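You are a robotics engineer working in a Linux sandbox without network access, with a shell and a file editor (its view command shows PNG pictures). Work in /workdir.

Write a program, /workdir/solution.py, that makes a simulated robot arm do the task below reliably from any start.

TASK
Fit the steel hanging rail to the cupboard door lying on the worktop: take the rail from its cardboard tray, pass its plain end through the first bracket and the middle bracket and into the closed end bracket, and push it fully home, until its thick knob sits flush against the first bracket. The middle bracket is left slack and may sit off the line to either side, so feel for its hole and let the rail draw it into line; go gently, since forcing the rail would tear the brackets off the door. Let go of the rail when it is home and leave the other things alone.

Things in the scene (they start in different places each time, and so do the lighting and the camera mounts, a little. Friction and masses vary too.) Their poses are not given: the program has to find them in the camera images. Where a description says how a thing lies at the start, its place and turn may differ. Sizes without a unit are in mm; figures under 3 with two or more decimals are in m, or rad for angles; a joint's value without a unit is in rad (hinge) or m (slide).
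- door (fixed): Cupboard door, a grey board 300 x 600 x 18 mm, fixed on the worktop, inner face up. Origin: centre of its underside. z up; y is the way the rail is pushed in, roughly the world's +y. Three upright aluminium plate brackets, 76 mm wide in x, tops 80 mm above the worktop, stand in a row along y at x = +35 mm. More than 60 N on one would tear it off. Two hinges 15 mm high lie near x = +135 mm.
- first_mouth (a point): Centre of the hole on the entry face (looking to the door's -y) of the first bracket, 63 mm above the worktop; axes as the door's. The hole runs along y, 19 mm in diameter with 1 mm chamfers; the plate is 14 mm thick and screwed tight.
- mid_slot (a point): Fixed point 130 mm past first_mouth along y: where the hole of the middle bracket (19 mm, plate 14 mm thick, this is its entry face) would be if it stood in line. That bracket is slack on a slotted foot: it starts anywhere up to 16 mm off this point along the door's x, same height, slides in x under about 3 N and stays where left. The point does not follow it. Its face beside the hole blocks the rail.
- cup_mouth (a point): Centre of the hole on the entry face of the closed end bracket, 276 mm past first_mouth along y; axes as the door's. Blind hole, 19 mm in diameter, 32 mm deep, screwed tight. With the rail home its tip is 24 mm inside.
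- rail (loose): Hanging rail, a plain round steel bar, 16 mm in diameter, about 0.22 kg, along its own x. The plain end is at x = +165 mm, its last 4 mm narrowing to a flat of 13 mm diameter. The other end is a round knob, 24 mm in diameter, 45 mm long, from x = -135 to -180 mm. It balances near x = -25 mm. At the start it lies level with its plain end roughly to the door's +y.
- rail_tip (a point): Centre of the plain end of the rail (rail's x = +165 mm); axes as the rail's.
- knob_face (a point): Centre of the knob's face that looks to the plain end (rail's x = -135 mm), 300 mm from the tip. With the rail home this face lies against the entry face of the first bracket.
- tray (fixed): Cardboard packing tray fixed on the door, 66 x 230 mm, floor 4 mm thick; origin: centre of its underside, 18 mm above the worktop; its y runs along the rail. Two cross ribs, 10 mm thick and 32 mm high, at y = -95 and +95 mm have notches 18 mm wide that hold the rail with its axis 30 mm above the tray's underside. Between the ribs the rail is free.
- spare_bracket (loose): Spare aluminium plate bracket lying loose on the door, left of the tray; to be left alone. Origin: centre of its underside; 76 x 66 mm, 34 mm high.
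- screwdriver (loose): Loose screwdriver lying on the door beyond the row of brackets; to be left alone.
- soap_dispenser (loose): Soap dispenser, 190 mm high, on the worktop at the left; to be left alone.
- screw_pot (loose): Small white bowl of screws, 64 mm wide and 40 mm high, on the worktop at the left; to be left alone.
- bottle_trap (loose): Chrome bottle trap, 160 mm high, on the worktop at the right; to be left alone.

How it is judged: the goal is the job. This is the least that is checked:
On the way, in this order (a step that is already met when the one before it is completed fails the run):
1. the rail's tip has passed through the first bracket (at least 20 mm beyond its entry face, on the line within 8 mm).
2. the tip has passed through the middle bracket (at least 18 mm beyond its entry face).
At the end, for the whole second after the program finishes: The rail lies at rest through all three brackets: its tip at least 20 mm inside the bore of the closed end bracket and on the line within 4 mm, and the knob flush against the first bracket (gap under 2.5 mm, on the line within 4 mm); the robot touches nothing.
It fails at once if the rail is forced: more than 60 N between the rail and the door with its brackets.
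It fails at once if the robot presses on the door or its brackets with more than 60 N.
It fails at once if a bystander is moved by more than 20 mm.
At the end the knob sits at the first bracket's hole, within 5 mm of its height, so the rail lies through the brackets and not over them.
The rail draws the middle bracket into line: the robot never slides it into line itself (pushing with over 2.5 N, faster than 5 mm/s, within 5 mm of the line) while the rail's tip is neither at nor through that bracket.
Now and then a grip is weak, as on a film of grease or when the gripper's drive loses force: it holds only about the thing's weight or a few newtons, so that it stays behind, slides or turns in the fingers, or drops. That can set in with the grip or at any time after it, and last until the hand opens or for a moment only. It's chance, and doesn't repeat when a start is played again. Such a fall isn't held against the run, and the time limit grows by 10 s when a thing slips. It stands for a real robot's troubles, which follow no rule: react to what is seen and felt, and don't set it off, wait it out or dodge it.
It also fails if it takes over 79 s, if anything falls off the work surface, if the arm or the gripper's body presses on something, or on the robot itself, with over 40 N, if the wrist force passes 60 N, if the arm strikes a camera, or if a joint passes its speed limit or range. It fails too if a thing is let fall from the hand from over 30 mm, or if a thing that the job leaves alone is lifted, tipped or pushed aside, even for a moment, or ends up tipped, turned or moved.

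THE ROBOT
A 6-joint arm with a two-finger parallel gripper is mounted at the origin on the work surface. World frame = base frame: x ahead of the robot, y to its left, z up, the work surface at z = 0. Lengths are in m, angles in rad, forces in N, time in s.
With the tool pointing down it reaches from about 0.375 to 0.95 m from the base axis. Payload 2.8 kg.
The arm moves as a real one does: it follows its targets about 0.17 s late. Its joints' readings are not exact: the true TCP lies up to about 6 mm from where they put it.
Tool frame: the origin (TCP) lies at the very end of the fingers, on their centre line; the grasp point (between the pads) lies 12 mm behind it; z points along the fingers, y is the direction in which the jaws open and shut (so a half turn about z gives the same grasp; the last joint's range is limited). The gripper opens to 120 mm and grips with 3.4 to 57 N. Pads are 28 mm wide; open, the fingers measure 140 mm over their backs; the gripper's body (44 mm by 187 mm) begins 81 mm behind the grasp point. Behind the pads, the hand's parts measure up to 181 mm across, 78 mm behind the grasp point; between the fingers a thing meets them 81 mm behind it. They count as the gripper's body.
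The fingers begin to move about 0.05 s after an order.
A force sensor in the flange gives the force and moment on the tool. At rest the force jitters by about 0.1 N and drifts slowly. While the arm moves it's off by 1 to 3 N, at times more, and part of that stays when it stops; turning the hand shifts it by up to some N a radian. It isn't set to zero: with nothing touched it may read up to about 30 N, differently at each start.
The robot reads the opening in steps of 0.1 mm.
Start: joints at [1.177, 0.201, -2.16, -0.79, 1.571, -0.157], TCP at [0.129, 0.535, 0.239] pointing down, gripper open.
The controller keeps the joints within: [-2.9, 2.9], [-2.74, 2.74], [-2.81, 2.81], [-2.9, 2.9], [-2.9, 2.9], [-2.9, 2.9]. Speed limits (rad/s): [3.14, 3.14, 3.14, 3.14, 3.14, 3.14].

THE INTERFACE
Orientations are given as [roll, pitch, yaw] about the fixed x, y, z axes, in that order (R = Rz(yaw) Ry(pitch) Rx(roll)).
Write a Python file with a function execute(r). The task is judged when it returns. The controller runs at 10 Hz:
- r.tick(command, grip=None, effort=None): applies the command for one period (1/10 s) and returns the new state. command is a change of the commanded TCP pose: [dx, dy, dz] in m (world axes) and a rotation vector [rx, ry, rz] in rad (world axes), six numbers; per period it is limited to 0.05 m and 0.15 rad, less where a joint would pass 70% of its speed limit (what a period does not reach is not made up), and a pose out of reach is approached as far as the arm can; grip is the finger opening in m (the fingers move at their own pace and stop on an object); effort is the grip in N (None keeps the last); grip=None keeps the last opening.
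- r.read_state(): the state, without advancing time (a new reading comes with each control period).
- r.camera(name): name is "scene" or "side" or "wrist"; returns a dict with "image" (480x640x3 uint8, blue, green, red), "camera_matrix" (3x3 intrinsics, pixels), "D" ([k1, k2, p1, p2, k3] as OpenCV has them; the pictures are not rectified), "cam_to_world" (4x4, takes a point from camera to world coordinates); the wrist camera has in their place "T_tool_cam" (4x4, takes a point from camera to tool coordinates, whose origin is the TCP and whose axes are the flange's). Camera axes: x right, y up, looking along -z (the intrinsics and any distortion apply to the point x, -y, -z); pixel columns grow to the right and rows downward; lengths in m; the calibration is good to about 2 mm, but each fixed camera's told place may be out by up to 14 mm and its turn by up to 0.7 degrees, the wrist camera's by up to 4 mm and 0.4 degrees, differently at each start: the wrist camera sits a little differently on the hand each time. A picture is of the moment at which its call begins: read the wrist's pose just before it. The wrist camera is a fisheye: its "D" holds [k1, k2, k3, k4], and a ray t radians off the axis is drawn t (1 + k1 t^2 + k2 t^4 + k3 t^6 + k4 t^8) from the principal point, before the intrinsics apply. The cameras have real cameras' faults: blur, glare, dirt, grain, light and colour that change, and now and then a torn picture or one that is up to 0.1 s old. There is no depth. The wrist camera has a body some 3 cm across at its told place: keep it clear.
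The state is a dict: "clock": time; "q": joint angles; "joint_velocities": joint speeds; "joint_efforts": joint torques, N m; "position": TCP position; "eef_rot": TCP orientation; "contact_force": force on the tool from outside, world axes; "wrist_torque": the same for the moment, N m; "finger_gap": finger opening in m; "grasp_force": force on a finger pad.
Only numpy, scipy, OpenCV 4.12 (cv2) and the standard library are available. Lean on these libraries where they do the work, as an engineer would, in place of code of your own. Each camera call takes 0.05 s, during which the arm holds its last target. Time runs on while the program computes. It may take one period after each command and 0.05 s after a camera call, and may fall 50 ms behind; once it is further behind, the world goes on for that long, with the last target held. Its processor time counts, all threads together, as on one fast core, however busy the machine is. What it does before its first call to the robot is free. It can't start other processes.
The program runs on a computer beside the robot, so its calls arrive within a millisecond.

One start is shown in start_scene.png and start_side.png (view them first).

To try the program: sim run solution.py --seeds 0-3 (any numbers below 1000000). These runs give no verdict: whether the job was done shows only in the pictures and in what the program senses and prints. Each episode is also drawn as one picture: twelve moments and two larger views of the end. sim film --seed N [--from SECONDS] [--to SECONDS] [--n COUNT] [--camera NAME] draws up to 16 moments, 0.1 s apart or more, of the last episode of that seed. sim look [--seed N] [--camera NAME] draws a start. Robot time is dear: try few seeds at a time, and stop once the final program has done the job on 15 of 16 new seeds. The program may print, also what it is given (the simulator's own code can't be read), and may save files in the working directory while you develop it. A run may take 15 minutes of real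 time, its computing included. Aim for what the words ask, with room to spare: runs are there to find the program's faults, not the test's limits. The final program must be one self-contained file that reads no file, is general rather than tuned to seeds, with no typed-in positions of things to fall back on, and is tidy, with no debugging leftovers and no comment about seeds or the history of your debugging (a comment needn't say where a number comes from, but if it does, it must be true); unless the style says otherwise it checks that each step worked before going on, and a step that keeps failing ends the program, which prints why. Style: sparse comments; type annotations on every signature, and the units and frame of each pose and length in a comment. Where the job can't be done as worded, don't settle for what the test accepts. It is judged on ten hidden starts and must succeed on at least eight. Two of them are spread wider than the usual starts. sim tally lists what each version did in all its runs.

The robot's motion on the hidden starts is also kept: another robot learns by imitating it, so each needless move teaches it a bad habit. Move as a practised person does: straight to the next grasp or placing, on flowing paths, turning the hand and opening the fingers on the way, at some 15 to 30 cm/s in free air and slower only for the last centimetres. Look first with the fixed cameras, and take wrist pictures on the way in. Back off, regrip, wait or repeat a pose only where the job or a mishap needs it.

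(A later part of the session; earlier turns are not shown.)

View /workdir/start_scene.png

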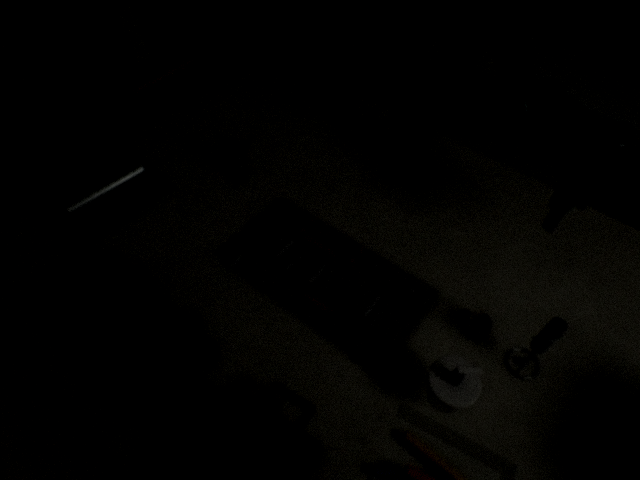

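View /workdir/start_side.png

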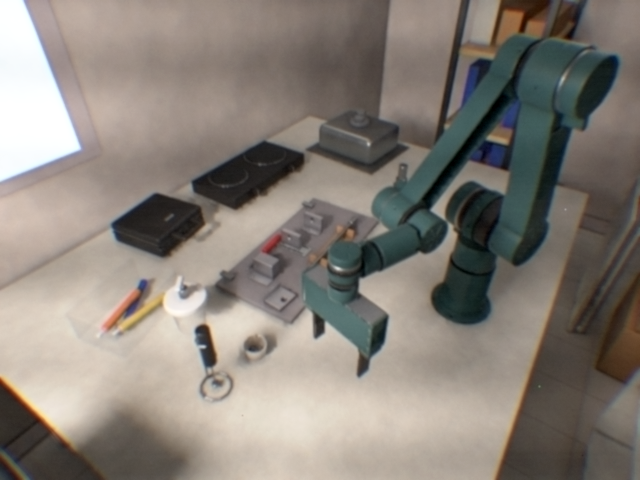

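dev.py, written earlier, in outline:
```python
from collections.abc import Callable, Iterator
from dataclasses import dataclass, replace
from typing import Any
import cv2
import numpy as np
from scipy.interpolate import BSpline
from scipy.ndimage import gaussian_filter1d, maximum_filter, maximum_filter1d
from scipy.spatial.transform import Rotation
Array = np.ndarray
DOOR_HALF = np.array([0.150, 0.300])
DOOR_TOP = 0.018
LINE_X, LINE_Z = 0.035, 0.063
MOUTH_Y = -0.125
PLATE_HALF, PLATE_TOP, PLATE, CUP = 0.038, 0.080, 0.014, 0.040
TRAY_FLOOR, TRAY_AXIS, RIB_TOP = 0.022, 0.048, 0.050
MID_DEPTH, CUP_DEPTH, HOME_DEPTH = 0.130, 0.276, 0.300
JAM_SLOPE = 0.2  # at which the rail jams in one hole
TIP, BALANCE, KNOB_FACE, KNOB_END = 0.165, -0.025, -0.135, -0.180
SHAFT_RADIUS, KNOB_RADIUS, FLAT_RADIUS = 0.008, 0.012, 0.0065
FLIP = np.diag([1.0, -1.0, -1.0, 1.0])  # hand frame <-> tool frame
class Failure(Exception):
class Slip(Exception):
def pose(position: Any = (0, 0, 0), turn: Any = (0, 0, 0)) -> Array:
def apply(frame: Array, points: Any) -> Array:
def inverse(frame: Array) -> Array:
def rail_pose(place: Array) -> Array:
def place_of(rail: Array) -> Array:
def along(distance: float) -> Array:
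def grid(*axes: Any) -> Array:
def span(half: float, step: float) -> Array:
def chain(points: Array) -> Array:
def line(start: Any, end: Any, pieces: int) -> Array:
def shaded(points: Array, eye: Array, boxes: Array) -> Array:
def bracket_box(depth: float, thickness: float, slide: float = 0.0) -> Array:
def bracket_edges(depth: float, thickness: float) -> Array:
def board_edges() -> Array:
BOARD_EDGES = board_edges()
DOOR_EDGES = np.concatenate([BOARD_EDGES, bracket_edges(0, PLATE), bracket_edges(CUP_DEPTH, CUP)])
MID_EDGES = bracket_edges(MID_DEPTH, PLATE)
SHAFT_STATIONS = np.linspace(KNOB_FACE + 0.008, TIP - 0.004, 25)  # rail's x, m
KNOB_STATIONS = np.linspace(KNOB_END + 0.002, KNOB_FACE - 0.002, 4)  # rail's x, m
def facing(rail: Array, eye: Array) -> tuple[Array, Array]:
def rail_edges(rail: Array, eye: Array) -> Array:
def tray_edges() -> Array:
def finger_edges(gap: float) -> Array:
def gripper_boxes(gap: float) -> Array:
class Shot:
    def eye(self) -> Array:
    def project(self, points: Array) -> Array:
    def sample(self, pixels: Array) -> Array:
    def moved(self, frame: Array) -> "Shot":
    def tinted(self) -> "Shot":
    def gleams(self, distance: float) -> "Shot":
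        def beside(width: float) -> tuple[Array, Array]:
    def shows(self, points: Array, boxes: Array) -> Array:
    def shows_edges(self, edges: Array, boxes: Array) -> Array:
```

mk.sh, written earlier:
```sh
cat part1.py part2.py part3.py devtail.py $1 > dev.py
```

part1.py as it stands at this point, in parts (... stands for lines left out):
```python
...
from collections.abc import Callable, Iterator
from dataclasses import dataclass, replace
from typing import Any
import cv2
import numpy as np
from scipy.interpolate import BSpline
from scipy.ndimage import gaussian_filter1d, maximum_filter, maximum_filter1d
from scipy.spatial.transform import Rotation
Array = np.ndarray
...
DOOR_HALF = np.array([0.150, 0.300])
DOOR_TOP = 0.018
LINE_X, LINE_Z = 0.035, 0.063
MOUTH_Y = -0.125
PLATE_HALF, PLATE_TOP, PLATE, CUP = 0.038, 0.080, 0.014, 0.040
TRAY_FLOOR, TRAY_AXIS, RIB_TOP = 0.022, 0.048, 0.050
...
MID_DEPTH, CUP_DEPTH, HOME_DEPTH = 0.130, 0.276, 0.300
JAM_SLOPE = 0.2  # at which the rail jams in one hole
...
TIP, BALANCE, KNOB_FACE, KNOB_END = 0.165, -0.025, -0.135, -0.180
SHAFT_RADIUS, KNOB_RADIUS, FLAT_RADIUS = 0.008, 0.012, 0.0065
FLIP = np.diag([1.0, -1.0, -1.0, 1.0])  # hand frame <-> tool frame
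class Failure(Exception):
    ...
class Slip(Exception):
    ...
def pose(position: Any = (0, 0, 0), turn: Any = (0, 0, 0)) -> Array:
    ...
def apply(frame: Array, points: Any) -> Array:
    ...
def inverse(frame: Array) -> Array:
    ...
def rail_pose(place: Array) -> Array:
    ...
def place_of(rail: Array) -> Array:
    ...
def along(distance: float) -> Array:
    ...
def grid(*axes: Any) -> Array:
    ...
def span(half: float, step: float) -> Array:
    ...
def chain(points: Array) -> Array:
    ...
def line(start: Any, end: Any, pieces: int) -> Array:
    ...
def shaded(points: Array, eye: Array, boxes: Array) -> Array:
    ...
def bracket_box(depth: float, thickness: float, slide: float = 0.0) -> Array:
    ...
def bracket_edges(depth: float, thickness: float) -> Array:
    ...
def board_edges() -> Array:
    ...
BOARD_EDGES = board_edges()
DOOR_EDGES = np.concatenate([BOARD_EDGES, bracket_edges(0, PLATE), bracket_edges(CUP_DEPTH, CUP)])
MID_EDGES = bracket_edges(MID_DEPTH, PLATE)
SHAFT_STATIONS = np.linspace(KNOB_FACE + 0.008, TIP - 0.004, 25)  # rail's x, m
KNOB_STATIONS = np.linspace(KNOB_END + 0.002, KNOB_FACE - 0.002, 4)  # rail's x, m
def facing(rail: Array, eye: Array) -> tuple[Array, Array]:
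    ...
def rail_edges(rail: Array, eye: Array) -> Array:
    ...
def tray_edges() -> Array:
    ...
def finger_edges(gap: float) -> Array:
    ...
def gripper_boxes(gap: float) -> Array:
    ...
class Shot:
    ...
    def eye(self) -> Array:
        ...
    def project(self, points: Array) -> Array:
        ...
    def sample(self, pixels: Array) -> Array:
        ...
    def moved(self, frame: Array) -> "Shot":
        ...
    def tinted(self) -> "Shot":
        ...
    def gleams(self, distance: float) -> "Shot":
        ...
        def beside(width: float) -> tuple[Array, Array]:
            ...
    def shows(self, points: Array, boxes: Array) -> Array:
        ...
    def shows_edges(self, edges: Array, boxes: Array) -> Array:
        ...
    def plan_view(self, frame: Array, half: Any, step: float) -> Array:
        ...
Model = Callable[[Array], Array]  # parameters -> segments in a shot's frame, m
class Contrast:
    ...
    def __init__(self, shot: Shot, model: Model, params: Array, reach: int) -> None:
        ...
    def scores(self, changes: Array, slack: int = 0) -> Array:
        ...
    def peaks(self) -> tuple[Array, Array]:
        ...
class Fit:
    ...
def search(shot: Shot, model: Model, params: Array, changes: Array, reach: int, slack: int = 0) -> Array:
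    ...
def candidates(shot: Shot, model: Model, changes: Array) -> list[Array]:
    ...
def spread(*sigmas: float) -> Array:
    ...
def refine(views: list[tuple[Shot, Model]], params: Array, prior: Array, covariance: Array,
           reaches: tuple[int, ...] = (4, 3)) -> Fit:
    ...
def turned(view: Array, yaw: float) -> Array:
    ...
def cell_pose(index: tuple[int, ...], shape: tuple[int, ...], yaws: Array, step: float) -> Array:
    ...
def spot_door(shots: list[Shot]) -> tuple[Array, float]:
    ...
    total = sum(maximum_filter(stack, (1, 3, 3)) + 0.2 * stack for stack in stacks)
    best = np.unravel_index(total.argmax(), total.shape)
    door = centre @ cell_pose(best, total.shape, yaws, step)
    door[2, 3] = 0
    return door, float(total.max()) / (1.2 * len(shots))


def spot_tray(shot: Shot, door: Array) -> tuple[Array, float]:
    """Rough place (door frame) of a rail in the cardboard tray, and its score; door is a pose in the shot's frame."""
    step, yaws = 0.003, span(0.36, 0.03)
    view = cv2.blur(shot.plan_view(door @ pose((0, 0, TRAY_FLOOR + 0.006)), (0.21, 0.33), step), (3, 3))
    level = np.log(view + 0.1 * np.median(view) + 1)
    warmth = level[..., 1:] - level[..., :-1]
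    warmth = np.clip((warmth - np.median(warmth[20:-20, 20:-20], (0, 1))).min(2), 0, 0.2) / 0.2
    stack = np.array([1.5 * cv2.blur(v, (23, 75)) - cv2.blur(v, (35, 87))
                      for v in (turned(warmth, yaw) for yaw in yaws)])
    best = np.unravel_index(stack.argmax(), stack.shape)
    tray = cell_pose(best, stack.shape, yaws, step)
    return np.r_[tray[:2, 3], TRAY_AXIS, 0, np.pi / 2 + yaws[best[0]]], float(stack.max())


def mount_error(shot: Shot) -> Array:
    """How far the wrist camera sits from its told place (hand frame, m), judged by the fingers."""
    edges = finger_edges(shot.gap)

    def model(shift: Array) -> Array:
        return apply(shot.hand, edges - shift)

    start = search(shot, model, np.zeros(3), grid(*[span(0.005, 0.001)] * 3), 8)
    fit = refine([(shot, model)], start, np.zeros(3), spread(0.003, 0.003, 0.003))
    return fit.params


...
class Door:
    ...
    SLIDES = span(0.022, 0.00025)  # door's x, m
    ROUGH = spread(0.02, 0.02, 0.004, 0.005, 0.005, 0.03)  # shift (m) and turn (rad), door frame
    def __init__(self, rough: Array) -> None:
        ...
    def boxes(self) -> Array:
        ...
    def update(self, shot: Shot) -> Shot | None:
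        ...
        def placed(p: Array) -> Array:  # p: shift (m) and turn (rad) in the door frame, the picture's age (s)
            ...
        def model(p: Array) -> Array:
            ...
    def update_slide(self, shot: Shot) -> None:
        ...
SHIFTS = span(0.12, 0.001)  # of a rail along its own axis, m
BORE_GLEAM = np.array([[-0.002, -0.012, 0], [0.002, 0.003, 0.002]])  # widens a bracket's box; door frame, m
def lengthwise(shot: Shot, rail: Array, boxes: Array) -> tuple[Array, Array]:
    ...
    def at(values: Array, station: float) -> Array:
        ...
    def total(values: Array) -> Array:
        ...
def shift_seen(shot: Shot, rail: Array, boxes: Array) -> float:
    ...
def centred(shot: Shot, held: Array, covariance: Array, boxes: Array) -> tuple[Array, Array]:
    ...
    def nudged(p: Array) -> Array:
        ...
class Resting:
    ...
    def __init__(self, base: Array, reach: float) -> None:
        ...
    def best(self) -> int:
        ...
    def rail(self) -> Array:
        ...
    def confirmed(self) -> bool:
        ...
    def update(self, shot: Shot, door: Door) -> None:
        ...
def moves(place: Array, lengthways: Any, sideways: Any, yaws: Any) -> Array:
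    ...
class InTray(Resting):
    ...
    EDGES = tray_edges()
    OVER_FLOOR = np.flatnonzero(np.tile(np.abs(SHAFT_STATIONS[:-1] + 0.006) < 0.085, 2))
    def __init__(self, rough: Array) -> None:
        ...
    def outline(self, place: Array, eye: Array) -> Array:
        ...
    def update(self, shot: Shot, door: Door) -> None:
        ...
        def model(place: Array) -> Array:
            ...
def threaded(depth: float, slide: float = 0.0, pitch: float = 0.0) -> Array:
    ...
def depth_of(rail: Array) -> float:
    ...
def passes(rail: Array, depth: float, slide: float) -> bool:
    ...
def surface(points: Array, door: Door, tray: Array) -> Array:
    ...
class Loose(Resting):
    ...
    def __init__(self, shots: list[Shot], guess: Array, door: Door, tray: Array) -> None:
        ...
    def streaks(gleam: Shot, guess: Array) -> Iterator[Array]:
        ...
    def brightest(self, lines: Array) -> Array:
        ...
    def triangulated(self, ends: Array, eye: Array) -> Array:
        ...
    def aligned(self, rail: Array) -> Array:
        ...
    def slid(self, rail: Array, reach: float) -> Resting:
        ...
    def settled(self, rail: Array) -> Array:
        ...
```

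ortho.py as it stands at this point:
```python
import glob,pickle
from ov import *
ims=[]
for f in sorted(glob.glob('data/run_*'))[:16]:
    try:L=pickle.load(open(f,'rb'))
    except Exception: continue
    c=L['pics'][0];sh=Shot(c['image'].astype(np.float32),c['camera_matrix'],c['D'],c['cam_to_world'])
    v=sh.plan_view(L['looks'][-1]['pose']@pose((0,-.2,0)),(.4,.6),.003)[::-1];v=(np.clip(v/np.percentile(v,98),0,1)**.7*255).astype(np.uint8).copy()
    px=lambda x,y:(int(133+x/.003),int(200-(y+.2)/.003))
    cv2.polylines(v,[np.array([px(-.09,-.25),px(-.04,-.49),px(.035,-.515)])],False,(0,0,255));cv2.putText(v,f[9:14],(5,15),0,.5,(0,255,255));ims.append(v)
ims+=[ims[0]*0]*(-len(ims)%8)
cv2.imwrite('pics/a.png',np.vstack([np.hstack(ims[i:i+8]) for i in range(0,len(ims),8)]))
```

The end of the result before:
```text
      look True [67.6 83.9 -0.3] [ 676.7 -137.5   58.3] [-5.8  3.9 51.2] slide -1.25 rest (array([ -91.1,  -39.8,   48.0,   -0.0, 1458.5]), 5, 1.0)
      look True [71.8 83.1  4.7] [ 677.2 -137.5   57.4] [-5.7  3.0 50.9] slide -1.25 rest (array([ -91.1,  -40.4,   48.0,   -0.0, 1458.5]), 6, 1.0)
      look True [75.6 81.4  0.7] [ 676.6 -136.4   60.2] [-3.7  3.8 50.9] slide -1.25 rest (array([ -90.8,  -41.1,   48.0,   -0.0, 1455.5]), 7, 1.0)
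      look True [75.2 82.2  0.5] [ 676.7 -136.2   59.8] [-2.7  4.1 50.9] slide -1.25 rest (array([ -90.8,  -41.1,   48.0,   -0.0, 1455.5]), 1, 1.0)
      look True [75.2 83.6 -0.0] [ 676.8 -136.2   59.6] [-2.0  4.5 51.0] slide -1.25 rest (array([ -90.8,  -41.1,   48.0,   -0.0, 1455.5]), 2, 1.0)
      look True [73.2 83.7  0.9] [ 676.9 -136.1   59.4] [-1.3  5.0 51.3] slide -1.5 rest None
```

```bash
cd /workdir; export OMP_NUM_THREADS=1; cat > f4.py <<'E'
FAULTS += [('thread',21,.021,3,True),('push',16,.028,3,True),('carry',4,3.4,200,True),('push',2,3.4,200,True)]
E
rm -rf data/lock*; sh mk.sh f4.py; sim run dev.py --seeds 14-17 | cut -c1-260
```

```text
seed 14: ran (19.72 s, 0.07 s of it while the program computed)
  peaks (forces smoothed over 0.04 s; joint_speed as a share of its limit): {'wrist_N': 10.94, 'joint_speed': 0.29}
  printed:
    rough [ 0.5733 -0.001 ] 0.7690636813640594 [-0.0892 -0.0655  0.048  -0.      1.6308] [ 0.      0.0001 -0.0013]
    fault ('push', 16, 0.028, 3, True)
    rail InTray [-0.1009 -0.0771  0.048  -0.      1.6132] 0.21277068171837726 0.9661722989211032 
    held [ 0.0269 -0.      0.0167 -0.0022  0.0028] 0.015336
    rail Resting [ 0.0355 -0.1263  0.0615 -0.02    1.628 ] 0.16337637881780656 0.0 
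    held [ 0.1617 -0.      0.0189 -0.0193 -0.0009] 0.023004
    Taking the rail again: it has shifted in the fingers
    rail Resting [ 0.0334 -0.0059  0.0617 -0.      1.5846] 0.2840704551476285 0.9990174987099387 
    held [ 0.1618  0.0007  0.0136 -0.0033  0.0007] 0.023004
    seat 0.30173414343303884 [ 2.2446 -7.7701 -5.1883 -1.6487 -0.4666  0.028 ]
    home? 0.301
    log 10691 clock 18.4167
seed 15: ran (10.07 s, 0.07 s of it while the program computed)
  peaks (forces smoothed over 0.04 s; joint_speed as a share of its limit): {'wrist_N': 2.09, 'joint_speed': 0.19}
  printed:
    rough [0.5241 0.0691] 0.7176150381565094 [-0.1497  0.3505  0.048  -0.      1.3908] [-0.0022 -0.0044 -0.0028]
    fault ('thread', 21, 0.021, 3, True)
    Stopped: the wrist camera does not find the door and the rail in its tray
    log 10519 clock 8.7167
seed 16: ran (18.82 s, 0.07 s of it while the program computed)
  peaks (forces smoothed over 0.04 s; joint_speed as a share of its limit): {'wrist_N': 10.5, 'joint_speed': 0.27}
  printed:
    rough [ 0.5816 -0.0075] 0.6586325665314993 [-0.0775 -0.0662  0.048  -0.      1.4508] [ 0.0004 -0.0015 -0.0031]
    fault ('carry', 4, 3.4, 200, True)
    rail InTray [-0.0809 -0.0307  0.048   0.      1.4601] 0.25831998141540674 0.9841232571685745 
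    held [ 0.0272 -0.0003  0.0161 -0.002   0.0041] 0.015336
    rail Resting [ 0.0339 -0.1277  0.0615 -0.02    1.4625] 0.161322063905927 0.0 
    held [ 0.1619  0.0001  0.0187 -0.0192 -0.001 ] 0.023004
    seat 0.30155228900989073 [ 3.3782 -9.1201 -3.1879 -1.898  -0.4719 -0.0806]
    home? 0.301
    log 10793 clock 17.525
seed 17: ran (21.32 s, 0.07 s of it while the program computed)
  peaks (forces smoothed over 0.04 s; joint_speed as a share of its limit): {'wrist_N': 11.92, 'joint_speed': 0.34}
  printed:
    rough [0.5709 0.0987] 0.5773976445198059 [-0.0871 -0.0045  0.048  -0.      1.6908] [-0.0038 -0.0015 -0.0033]
    fault ('push', 2, 3.4, 200, True)
    rail InTray [-0.0879 -0.0283  0.048  -0.      1.5953] 0.2616901745591119 0.992683826432122 
    held [ 0.0255 -0.0005  0.0149 -0.0022  0.008 ] 0.015336
    rail Resting [ 0.0347 -0.1261  0.0615 -0.02    1.5372] 0.16379098780186643 0.0 
    held [ 0.1628 -0.0002  0.0189 -0.0201 -0.0005] 0.023004
    Taking the rail again: it has shifted in the fingers
    rail Resting [ 0.0394 -0.0132  0.0617 -0.      1.5293] 0.2766800914192417 0.998218493572073 
    held [ 0.161  -0.      0.0148 -0.0001 -0.0004] 0.023004
    seat 0.300880130610386 [  1.5608 -11.4392  -3.0739  -2.127   -0.3967  -0.0447]
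    home? 0.302
    log 10696 clock 20.025
seed 14 drawn, picture: /workdir/pics/film_42_14.png
seed 15 drawn, picture: /workdir/pics/film_42_15.png
seed 16 drawn, picture: /workdir/pics/film_42_16.png
seed 17 drawn, picture: /workdir/pics/film_42_17.png
4 run
```

```bash
cd /workdir; export OMP_NUM_THREADS=1; cat > tr.py <<'E'
import sys,pickle
from dev import *
L=pickle.load(open(f'data/run_{sys.argv[1]}.pkl','rb'))
F=[Shot(c['image'].astype(np.float32),c['camera_matrix'],c['D'],c['cam_to_world']) for c in L['pics'][:2]]
d,s=spot_door(F);print(d[:2,3],place_of(d)[4],s)
for f in F: print(spot_tray(f,d))
pv=[f.plan_view(d@pose((0,0,.028)),(.21,.36),.0015)[::-1] for f in F]
top=np.hstack([f.image for f in F]+pv)[:480] if 0 else np.hstack([f.image for f in F]+[p[:480] for p in pv])
w=[cv2.imdecode(c['image'],1) for c in L['pics'][3:]];w=[w[i] for i in (0,len(w)//3,-1)]
bot=np.hstack(w);top=np.pad(top,((0,0),(0,bot.shape[1]-top.shape[1]),(0,0)))
cv2.imwrite('pics/a.png',np.vstack([top,bot]).astype(np.uint8))
for l in L['looks']:print(l['tick'],l['ok'],np.round(l['q'],2),l['pose'][:3,3],l['rest'][1] if l['rest'] else None)
E
python3 tr.py 10519
```

View /workdir/pics/a.png

```text
[0.5241 0.0691] -0.12 0.7176150381565094
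(array([-0.1497,  0.3505,  0.048 ,  0.    ,  1.3908]), 0.4298437535762787)
(array([-0.102 , -0.165 ,  0.048 ,  0.    ,  1.9008]), 0.30169519782066345)
9 True [0.8  0.76 0.  ] [0.5209 0.0565 0.002 ] 0
10 True [ 0.79  0.77 -0.  ] [0.5212 0.0566 0.0031] 0
11 True [ 0.7   0.79 -0.  ] [0.5204 0.0572 0.0039] 0
12 True [ 0.78  0.82 -0.01] [0.5198 0.0578 0.0048] 0
13 True [ 0.78  0.84 -0.01] [0.5198 0.058  0.0054] 0
14 True [ 0.75  0.81 -0.  ] [0.5195 0.0583 0.0056] 0
15 True [0.75 0.75 0.03] [0.52   0.0578 0.0054] 0
16 False [0.75 0.75 0.03] [0.52   0.0578 0.0054] 0
17 False [0.75 0.75 0.03] [0.52   0.0578 0.0054] 0
22 False [0.75 0.75 0.03] [0.52   0.0578 0.0054] 0
24 False [0.75 0.75 0.03] [0.52   0.0578 0.0054] 0
26 False [0.75 0.75 0.03] [0.52   0.0578 0.0054] 0
28 False [0.75 0.75 0.03] [0.52   0.0578 0.0054] 0
30 False [0.75 0.75 0.03] [0.52   0.0578 0.0054] 0
31 False [0.75 0.75 0.03] [0.52   0.0578 0.0054] 0
32 False [0.75 0.75 0.03] [0.52   0.0578 0.0054] 0
34 False [0.75 0.75 0.03] [0.52   0.0578 0.0054] 0
36 True [0.7  0.75 0.  ] [0.518  0.0587 0.0071] 0
38 True [0.65 0.77 0.01] [0.5176 0.0587 0.0079] 0
40 True [0.65 0.79 0.03] [0.5172 0.0579 0.0085] 0
41 True [0.68 0.8  0.01] [0.5169 0.0573 0.0091] 0
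42 True [0.67 0.8  0.  ] [0.5168 0.0571 0.0096] 0
44 True [0.64 0.79 0.  ] [0.5169 0.057  0.0098] 0
46 True [0.59 0.82 0.02] [0.5167 0.057  0.0103] 0
48 True [0.54 0.8  0.04] [0.5159 0.0569 0.0107] 0
50 True [0.6  0.76 0.05] [0.5151 0.0556 0.0111] 0
51 True [0.56 0.77 0.02] [0.5147 0.0548 0.0117] 0
52 True [0.51 0.78 0.  ] [0.5144 0.0545 0.0122] 0
54 True [0.52 0.79 0.  ] [0.5142 0.0541 0.0127] 0
56 True [0.53 0.83 0.01] [0.5144 0.054  0.0128] 0
58 True [0.64 0.83 0.02] [0.5148 0.054  0.0129] 0
60 True [0.71 0.84 0.04] [0.515  0.0542 0.0134] 0
62 False [0.71 0.84 0.04] [0.515  0.0542 0.0134] 0
64 False [0.71 0.84 0.04] [0.515  0.0542 0.0134] 0
65 False [0.71 0.84 0.04] [0.515  0.0542 0.0134] 0
66 False [0.71 0.84 0.04] [0.515  0.0542 0.0134] 0
67 False [0.71 0.84 0.04] [0.515  0.0542 0.0134] 0
```

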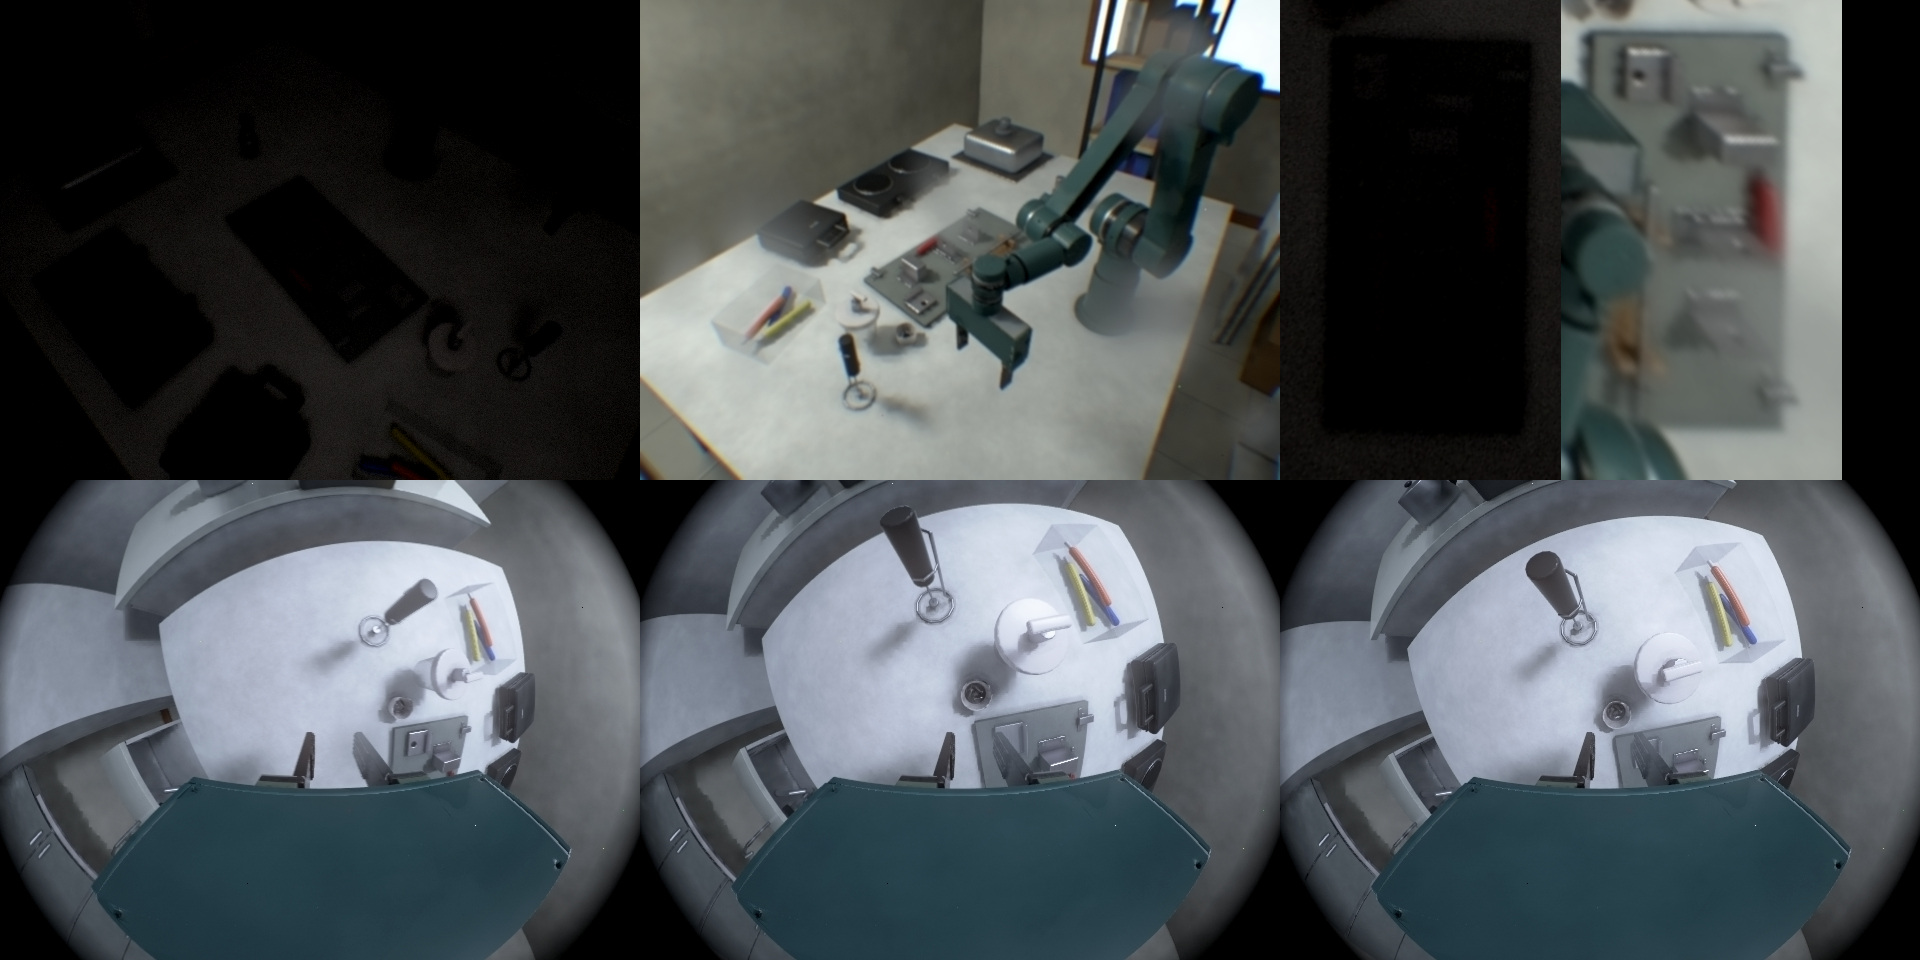

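```bash
cd /workdir; export OMP_NUM_THREADS=1; python3 - <<'E'
s=open('part1.py').read()
a=s.index("def spot_tray");b=s.index("def mount_error")
s=s[:a]+'''def spot_tray(shot: Shot, door: Array) -> tuple[Array, float]:
    """Rough place (door frame) of a rail in the cardboard tray, and its score; door is a pose in the shot's frame."""
    step, yaws = 0.003, span(0.3, 0.03)
    view = cv2.blur(shot.plan_view(door @ pose((0, 0, TRAY_FLOOR + 0.006)), (0.21, 0.33), step), (3, 3))
    level = np.log(view + 0.1 * np.median(view) + 3)
    warmth = level[..., 1:] - level[..., :-1]
    warmth = np.clip((warmth - np.median(warmth[20:-20, 20:-20], (0, 1))).min(2), 0, 0.2) / 0.2
    x, y = np.meshgrid(span(0.21, step), span(0.33, step))
    # There is room for the tray only between the door's edge and the brackets.
    fits = np.float32((x > 0.01 - DOOR_HALF[0]) & (x < LINE_X - PLATE_HALF - 0.025) & (np.abs(y) < DOOR_HALF[1] - 0.1))
    stack = []
    for yaw in yaws:
        warm = turned(warmth, yaw)
        stack.append(1.5 * cv2.blur(warm, (23, 75)) - cv2.blur(warm, (35, 87)) + turned(fits, yaw) - 1)
    stack = np.array(stack)
    best = np.unravel_index(stack.argmax(), stack.shape)
    tray = cell_pose(best, stack.shape, yaws, step)
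    return np.r_[tray[:2, 3], TRAY_AXIS, 0, np.pi / 2 + yaws[best[0]]], float(stack.max())


'''+s[b:]
open('part1.py','w').write(s)
E
sh mk.sh; cat > probe2.py <<'E'
import pickle
def execute(r):
    P=[dict(r.camera(n),name=n,s=r.read_state()) for n in ('scene','side','wrist')]
    pickle.dump({'pics':P,'looks':[]},open(f"data/fix_{abs(P[0]['cam_to_world'][0,3])*1e5:.0f}.pkl",'wb'))
E
sim run probe2.py --seeds 20-35 | tail -1
cat > tr2.py <<'E'
import sys,pickle,glob
from dev import *
ims=[]
for fn in sorted(glob.glob('data/run_*')+glob.glob('data/fix_*')):
    L=pickle.load(open(fn,'rb'))
    F=[Shot(c['image'].astype(np.float32),c['camera_matrix'],c['D'],c['cam_to_world']) for c in L['pics'][:2]]
    d,s=spot_door(F);T=[spot_tray(f,d) for f in F]
    print(fn[5:15],d[:2,3].round(2),f'{place_of(d)[4]:.2f} {s:.2f}',[(tuple((t[0][[0,1,4]]*1e3).round().astype(int).tolist()),round(t[1],2)) for t in T],(place_of(L['looks'][-1]['tray'])[[0,1,4]]*1e3).round() if L['looks'] else '',[int(f.image.mean()) for f in F])
    if 'fix' in fn:
      for f,t in zip(F,T):
        v=f.plan_view(d@pose((0,0,.024)),(.18,.33),.0015);v=np.ascontiguousarray(np.clip(v*170/np.percentile(v,90),0,255).astype(np.uint8))
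        p=(apply(rail_pose(t[0]),[(-.115,0,0),(.115,0,0)])[:,:2]/.0015+(120,220)).astype(int);cv2.line(v,tuple(p[0]),tuple(p[1]),(0,255,0));cv2.rectangle(v,(20,20),(220,420),(255,0,0));ims.append(v[::-1])
cv2.imwrite('pics/a.png',np.vstack([np.hstack(ims[i:i+8]) for i in range(0,len(ims)-7,8)]))
E
python3 tr2.py
```

View /workdir/pics/a.png

```text
16 run
fix_104999 [ 0.63 -0.05] 0.00 0.74 [((-79, -29, 1631), 0.65), ((-96, -33, 1661), 0.63)]  [36, 116]
fix_105128 [0.63 0.02] -0.08 0.72 [((-138, 143, 1271), 0.18), ((-133, -57, 1661), 0.57)]  [3, 119]
fix_105201 [ 0.52 -0.01] 0.04 0.64 [((-138, 193, 1271), 0.26), ((-81, -48, 1571), 0.41)]  [15, 103]
fix_105434 [0.55 0.11] -0.12 0.64 [((-133, -32, 1301), 0.2), ((-89, -38, 1691), 0.17)]  [10, 132]
fix_105561 [0.58 0.08] 0.04 0.78 [((-85, -15, 1391), 0.7), ((-81, -18, 1571), 0.54)]  [31, 117]
fix_105693 [ 0.6  -0.06] 0.12 0.78 [((-57, -49, 1631), 0.22), ((-88, -58, 1511), 0.66)]  [6, 104]
fix_105926 [0.63 0.04] 0.00 0.61 [((-83, -89, 1481), 0.67), ((-103, -75, 1481), 0.5)]  [37, 190]
fix_106073 [ 0.52 -0.07] 0.04 0.78 [((-114, 66, 1421), 0.47), ((-89, -47, 1661), 0.51)]  [39, 120]
fix_106288 [ 0.56 -0.05] -0.12 0.48 [((-138, 184, 1271), 0.08), ((-108, -93, 1571), 0.48)]  [1, 92]
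fix_106309 [ 0.61 -0.04] 0.08 0.81 [((-79, -33, 1451), 0.41), ((-97, -39, 1481), 0.58)]  [15, 179]
fix_106624 [ 0.62 -0.03] -0.08 0.81 [((-104, -15, 1481), 0.14), ((-109, -14, 1511), 0.7)]  [9, 86]
fix_106745 [0.59 0.14] -0.08 0.72 [((-87, -69, 1571), 0.5), ((-102, -60, 1631), 0.52)]  [20, 110]
fix_107096 [0.53 0.14] -0.04 0.63 [((-76, -104, 1421), 0.72), ((-88, -77, 1451), 0.26)]  [50, 133]
fix_107406 [ 0.6  -0.08] -0.04 0.68 [((-87, -18, 1571), 0.57), ((-133, -26, 1451), 0.61)]  [35, 126]
fix_108021 [0.52 0.05] -0.04 0.56 [((-98, -45, 1661), 0.74), ((-58, -178, 1871), 0.19)]  [45, 130]
fix_108740 [ 0.63 -0.03] -0.08 0.56 [((-103, -117, 1541), 0.63), ((-138, -84, 1571), 0.32)]  [42, 129]
run_10447. [ 0.52 -0.03] -0.08 0.65 [((-138, 62, 1271), 0.05), ((-75, -96, 1781), 0.37)] [ -94.  -12. 1649.] [6, 148]
run_10459. [ 0.59 -0.04] -0.12 0.66 [((-58, 34, 1511), 0.21), ((-102, 6, 1451), 0.59)] [ -97.   -3. 1480.] [11, 145]
run_10519. [0.52 0.07] -0.12 0.72 [((-138, 184, 1271), 0.17), ((-103, -164, 1871), 0.3)] [-150.  350. 1391.] [6, 110]
run_10526. [0.55 0.13] -0.12 0.48 [((-80, -26, 1601), 0.68), ((-87, 9, 1571), 0.27)] [ -84.    4. 1625.] [35, 122]
run_10557. [0.63 0.12] -0.12 0.66 [((-100, -87, 1631), 0.43), ((-121, -72, 1691), 0.57)] [ -90.  -68. 1658.] [22, 103]
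run_10562. [0.64 0.06] -0.08 0.67 [((-93, -72, 1571), 0.49), ((-113, -65, 1691), 0.6)] [ -82.  -49. 1666.] [46, 110]
run_10577. [0.53 0.14] 0.12 0.53 [((-88, -50, 1451), 0.55), ((-79, -98, 1391), 0.07)] [ -98.  -29. 1524.] [74, 101]
run_10589. [0.55 0.17] 0.04 0.82 [((-60, -85, 1541), 0.59), ((-92, -114, 1691), 0.34)] [ -90.  -92. 1653.] [17, 129]
run_10628. [0.52 0.1 ] -0.04 0.72 [((-78, -27, 1721), 0.62), ((-69, -74, 1751), 0.03)] [ -98.  -33. 1635.] [20, 170]
run_10679. [0.57 0.1 ] -0.12 0.75 [((-97, -79, 1481), 0.39), ((-104, -54, 1481), 0.59)] [ -87.  -56. 1495.] [20, 91]
run_10691. [ 0.57 -0.  ] 0.12 0.77 [((-86, -68, 1631), 0.7), ((-90, -108, 1631), 0.53)] [-101.  -77. 1614.] [30, 144]
run_10694. [0.57 0.16] 0.04 0.84 [((-86, -50, 1661), 0.61), ((-72, -72, 1571), 0.53)] [ -83.  -50. 1596.] [29, 124]
run_10696. [0.57 0.1 ] 0.08 0.58 [((-87, -1, 1691), 0.38), ((-86, -44, 1661), 0.23)] [ -88.  -28. 1595.] [26, 126]
run_10712. [ 0.66 -0.  ] 0.16 0.56 [((-92, 12, 1511), 0.72), ((-105, 3, 1511), 0.63)] [ -85.  -26. 1539.] [38, 99]
run_10730. [ 0.63 -0.  ] 0.04 0.80 [((-83, -63, 1451), 0.75), ((-104, -48, 1481), 0.62)] [ -91.  -41. 1455.] [40, 88]
run_10793. [ 0.58 -0.01] 0.12 0.66 [((-56, -25, 1481), 0.55), ((-77, -66, 1451), 0.63)] [ -81.  -31. 1461.] [14, 135]
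/workdir/tr2.py:11: RuntimeWarning: divide by zero encountered in divide
  v=f.plan_view(d@pose((0,0,.024)),(.18,.33),.0015);v=np.ascontiguousarray(np.clip(v*170/np.percentile(v,90),0,255).astype(np.uint8))
/workdir/tr2.py:11: RuntimeWarning: invalid value encountered in divide
  v=f.plan_view(d@pose((0,0,.024)),(.18,.33),.0015);v=np.ascontiguousarray(np.clip(v*170/np.percentile(v,90),0,255).astype(np.uint8))
/workdir/tr2.py:11: RuntimeWarning: invalid value encountered in cast
  v=f.plan_view(d@pose((0,0,.024)),(.18,.33),.0015);v=np.ascontiguousarray(np.clip(v*170/np.percentile(v,90),0,255).astype(np.uint8))
```

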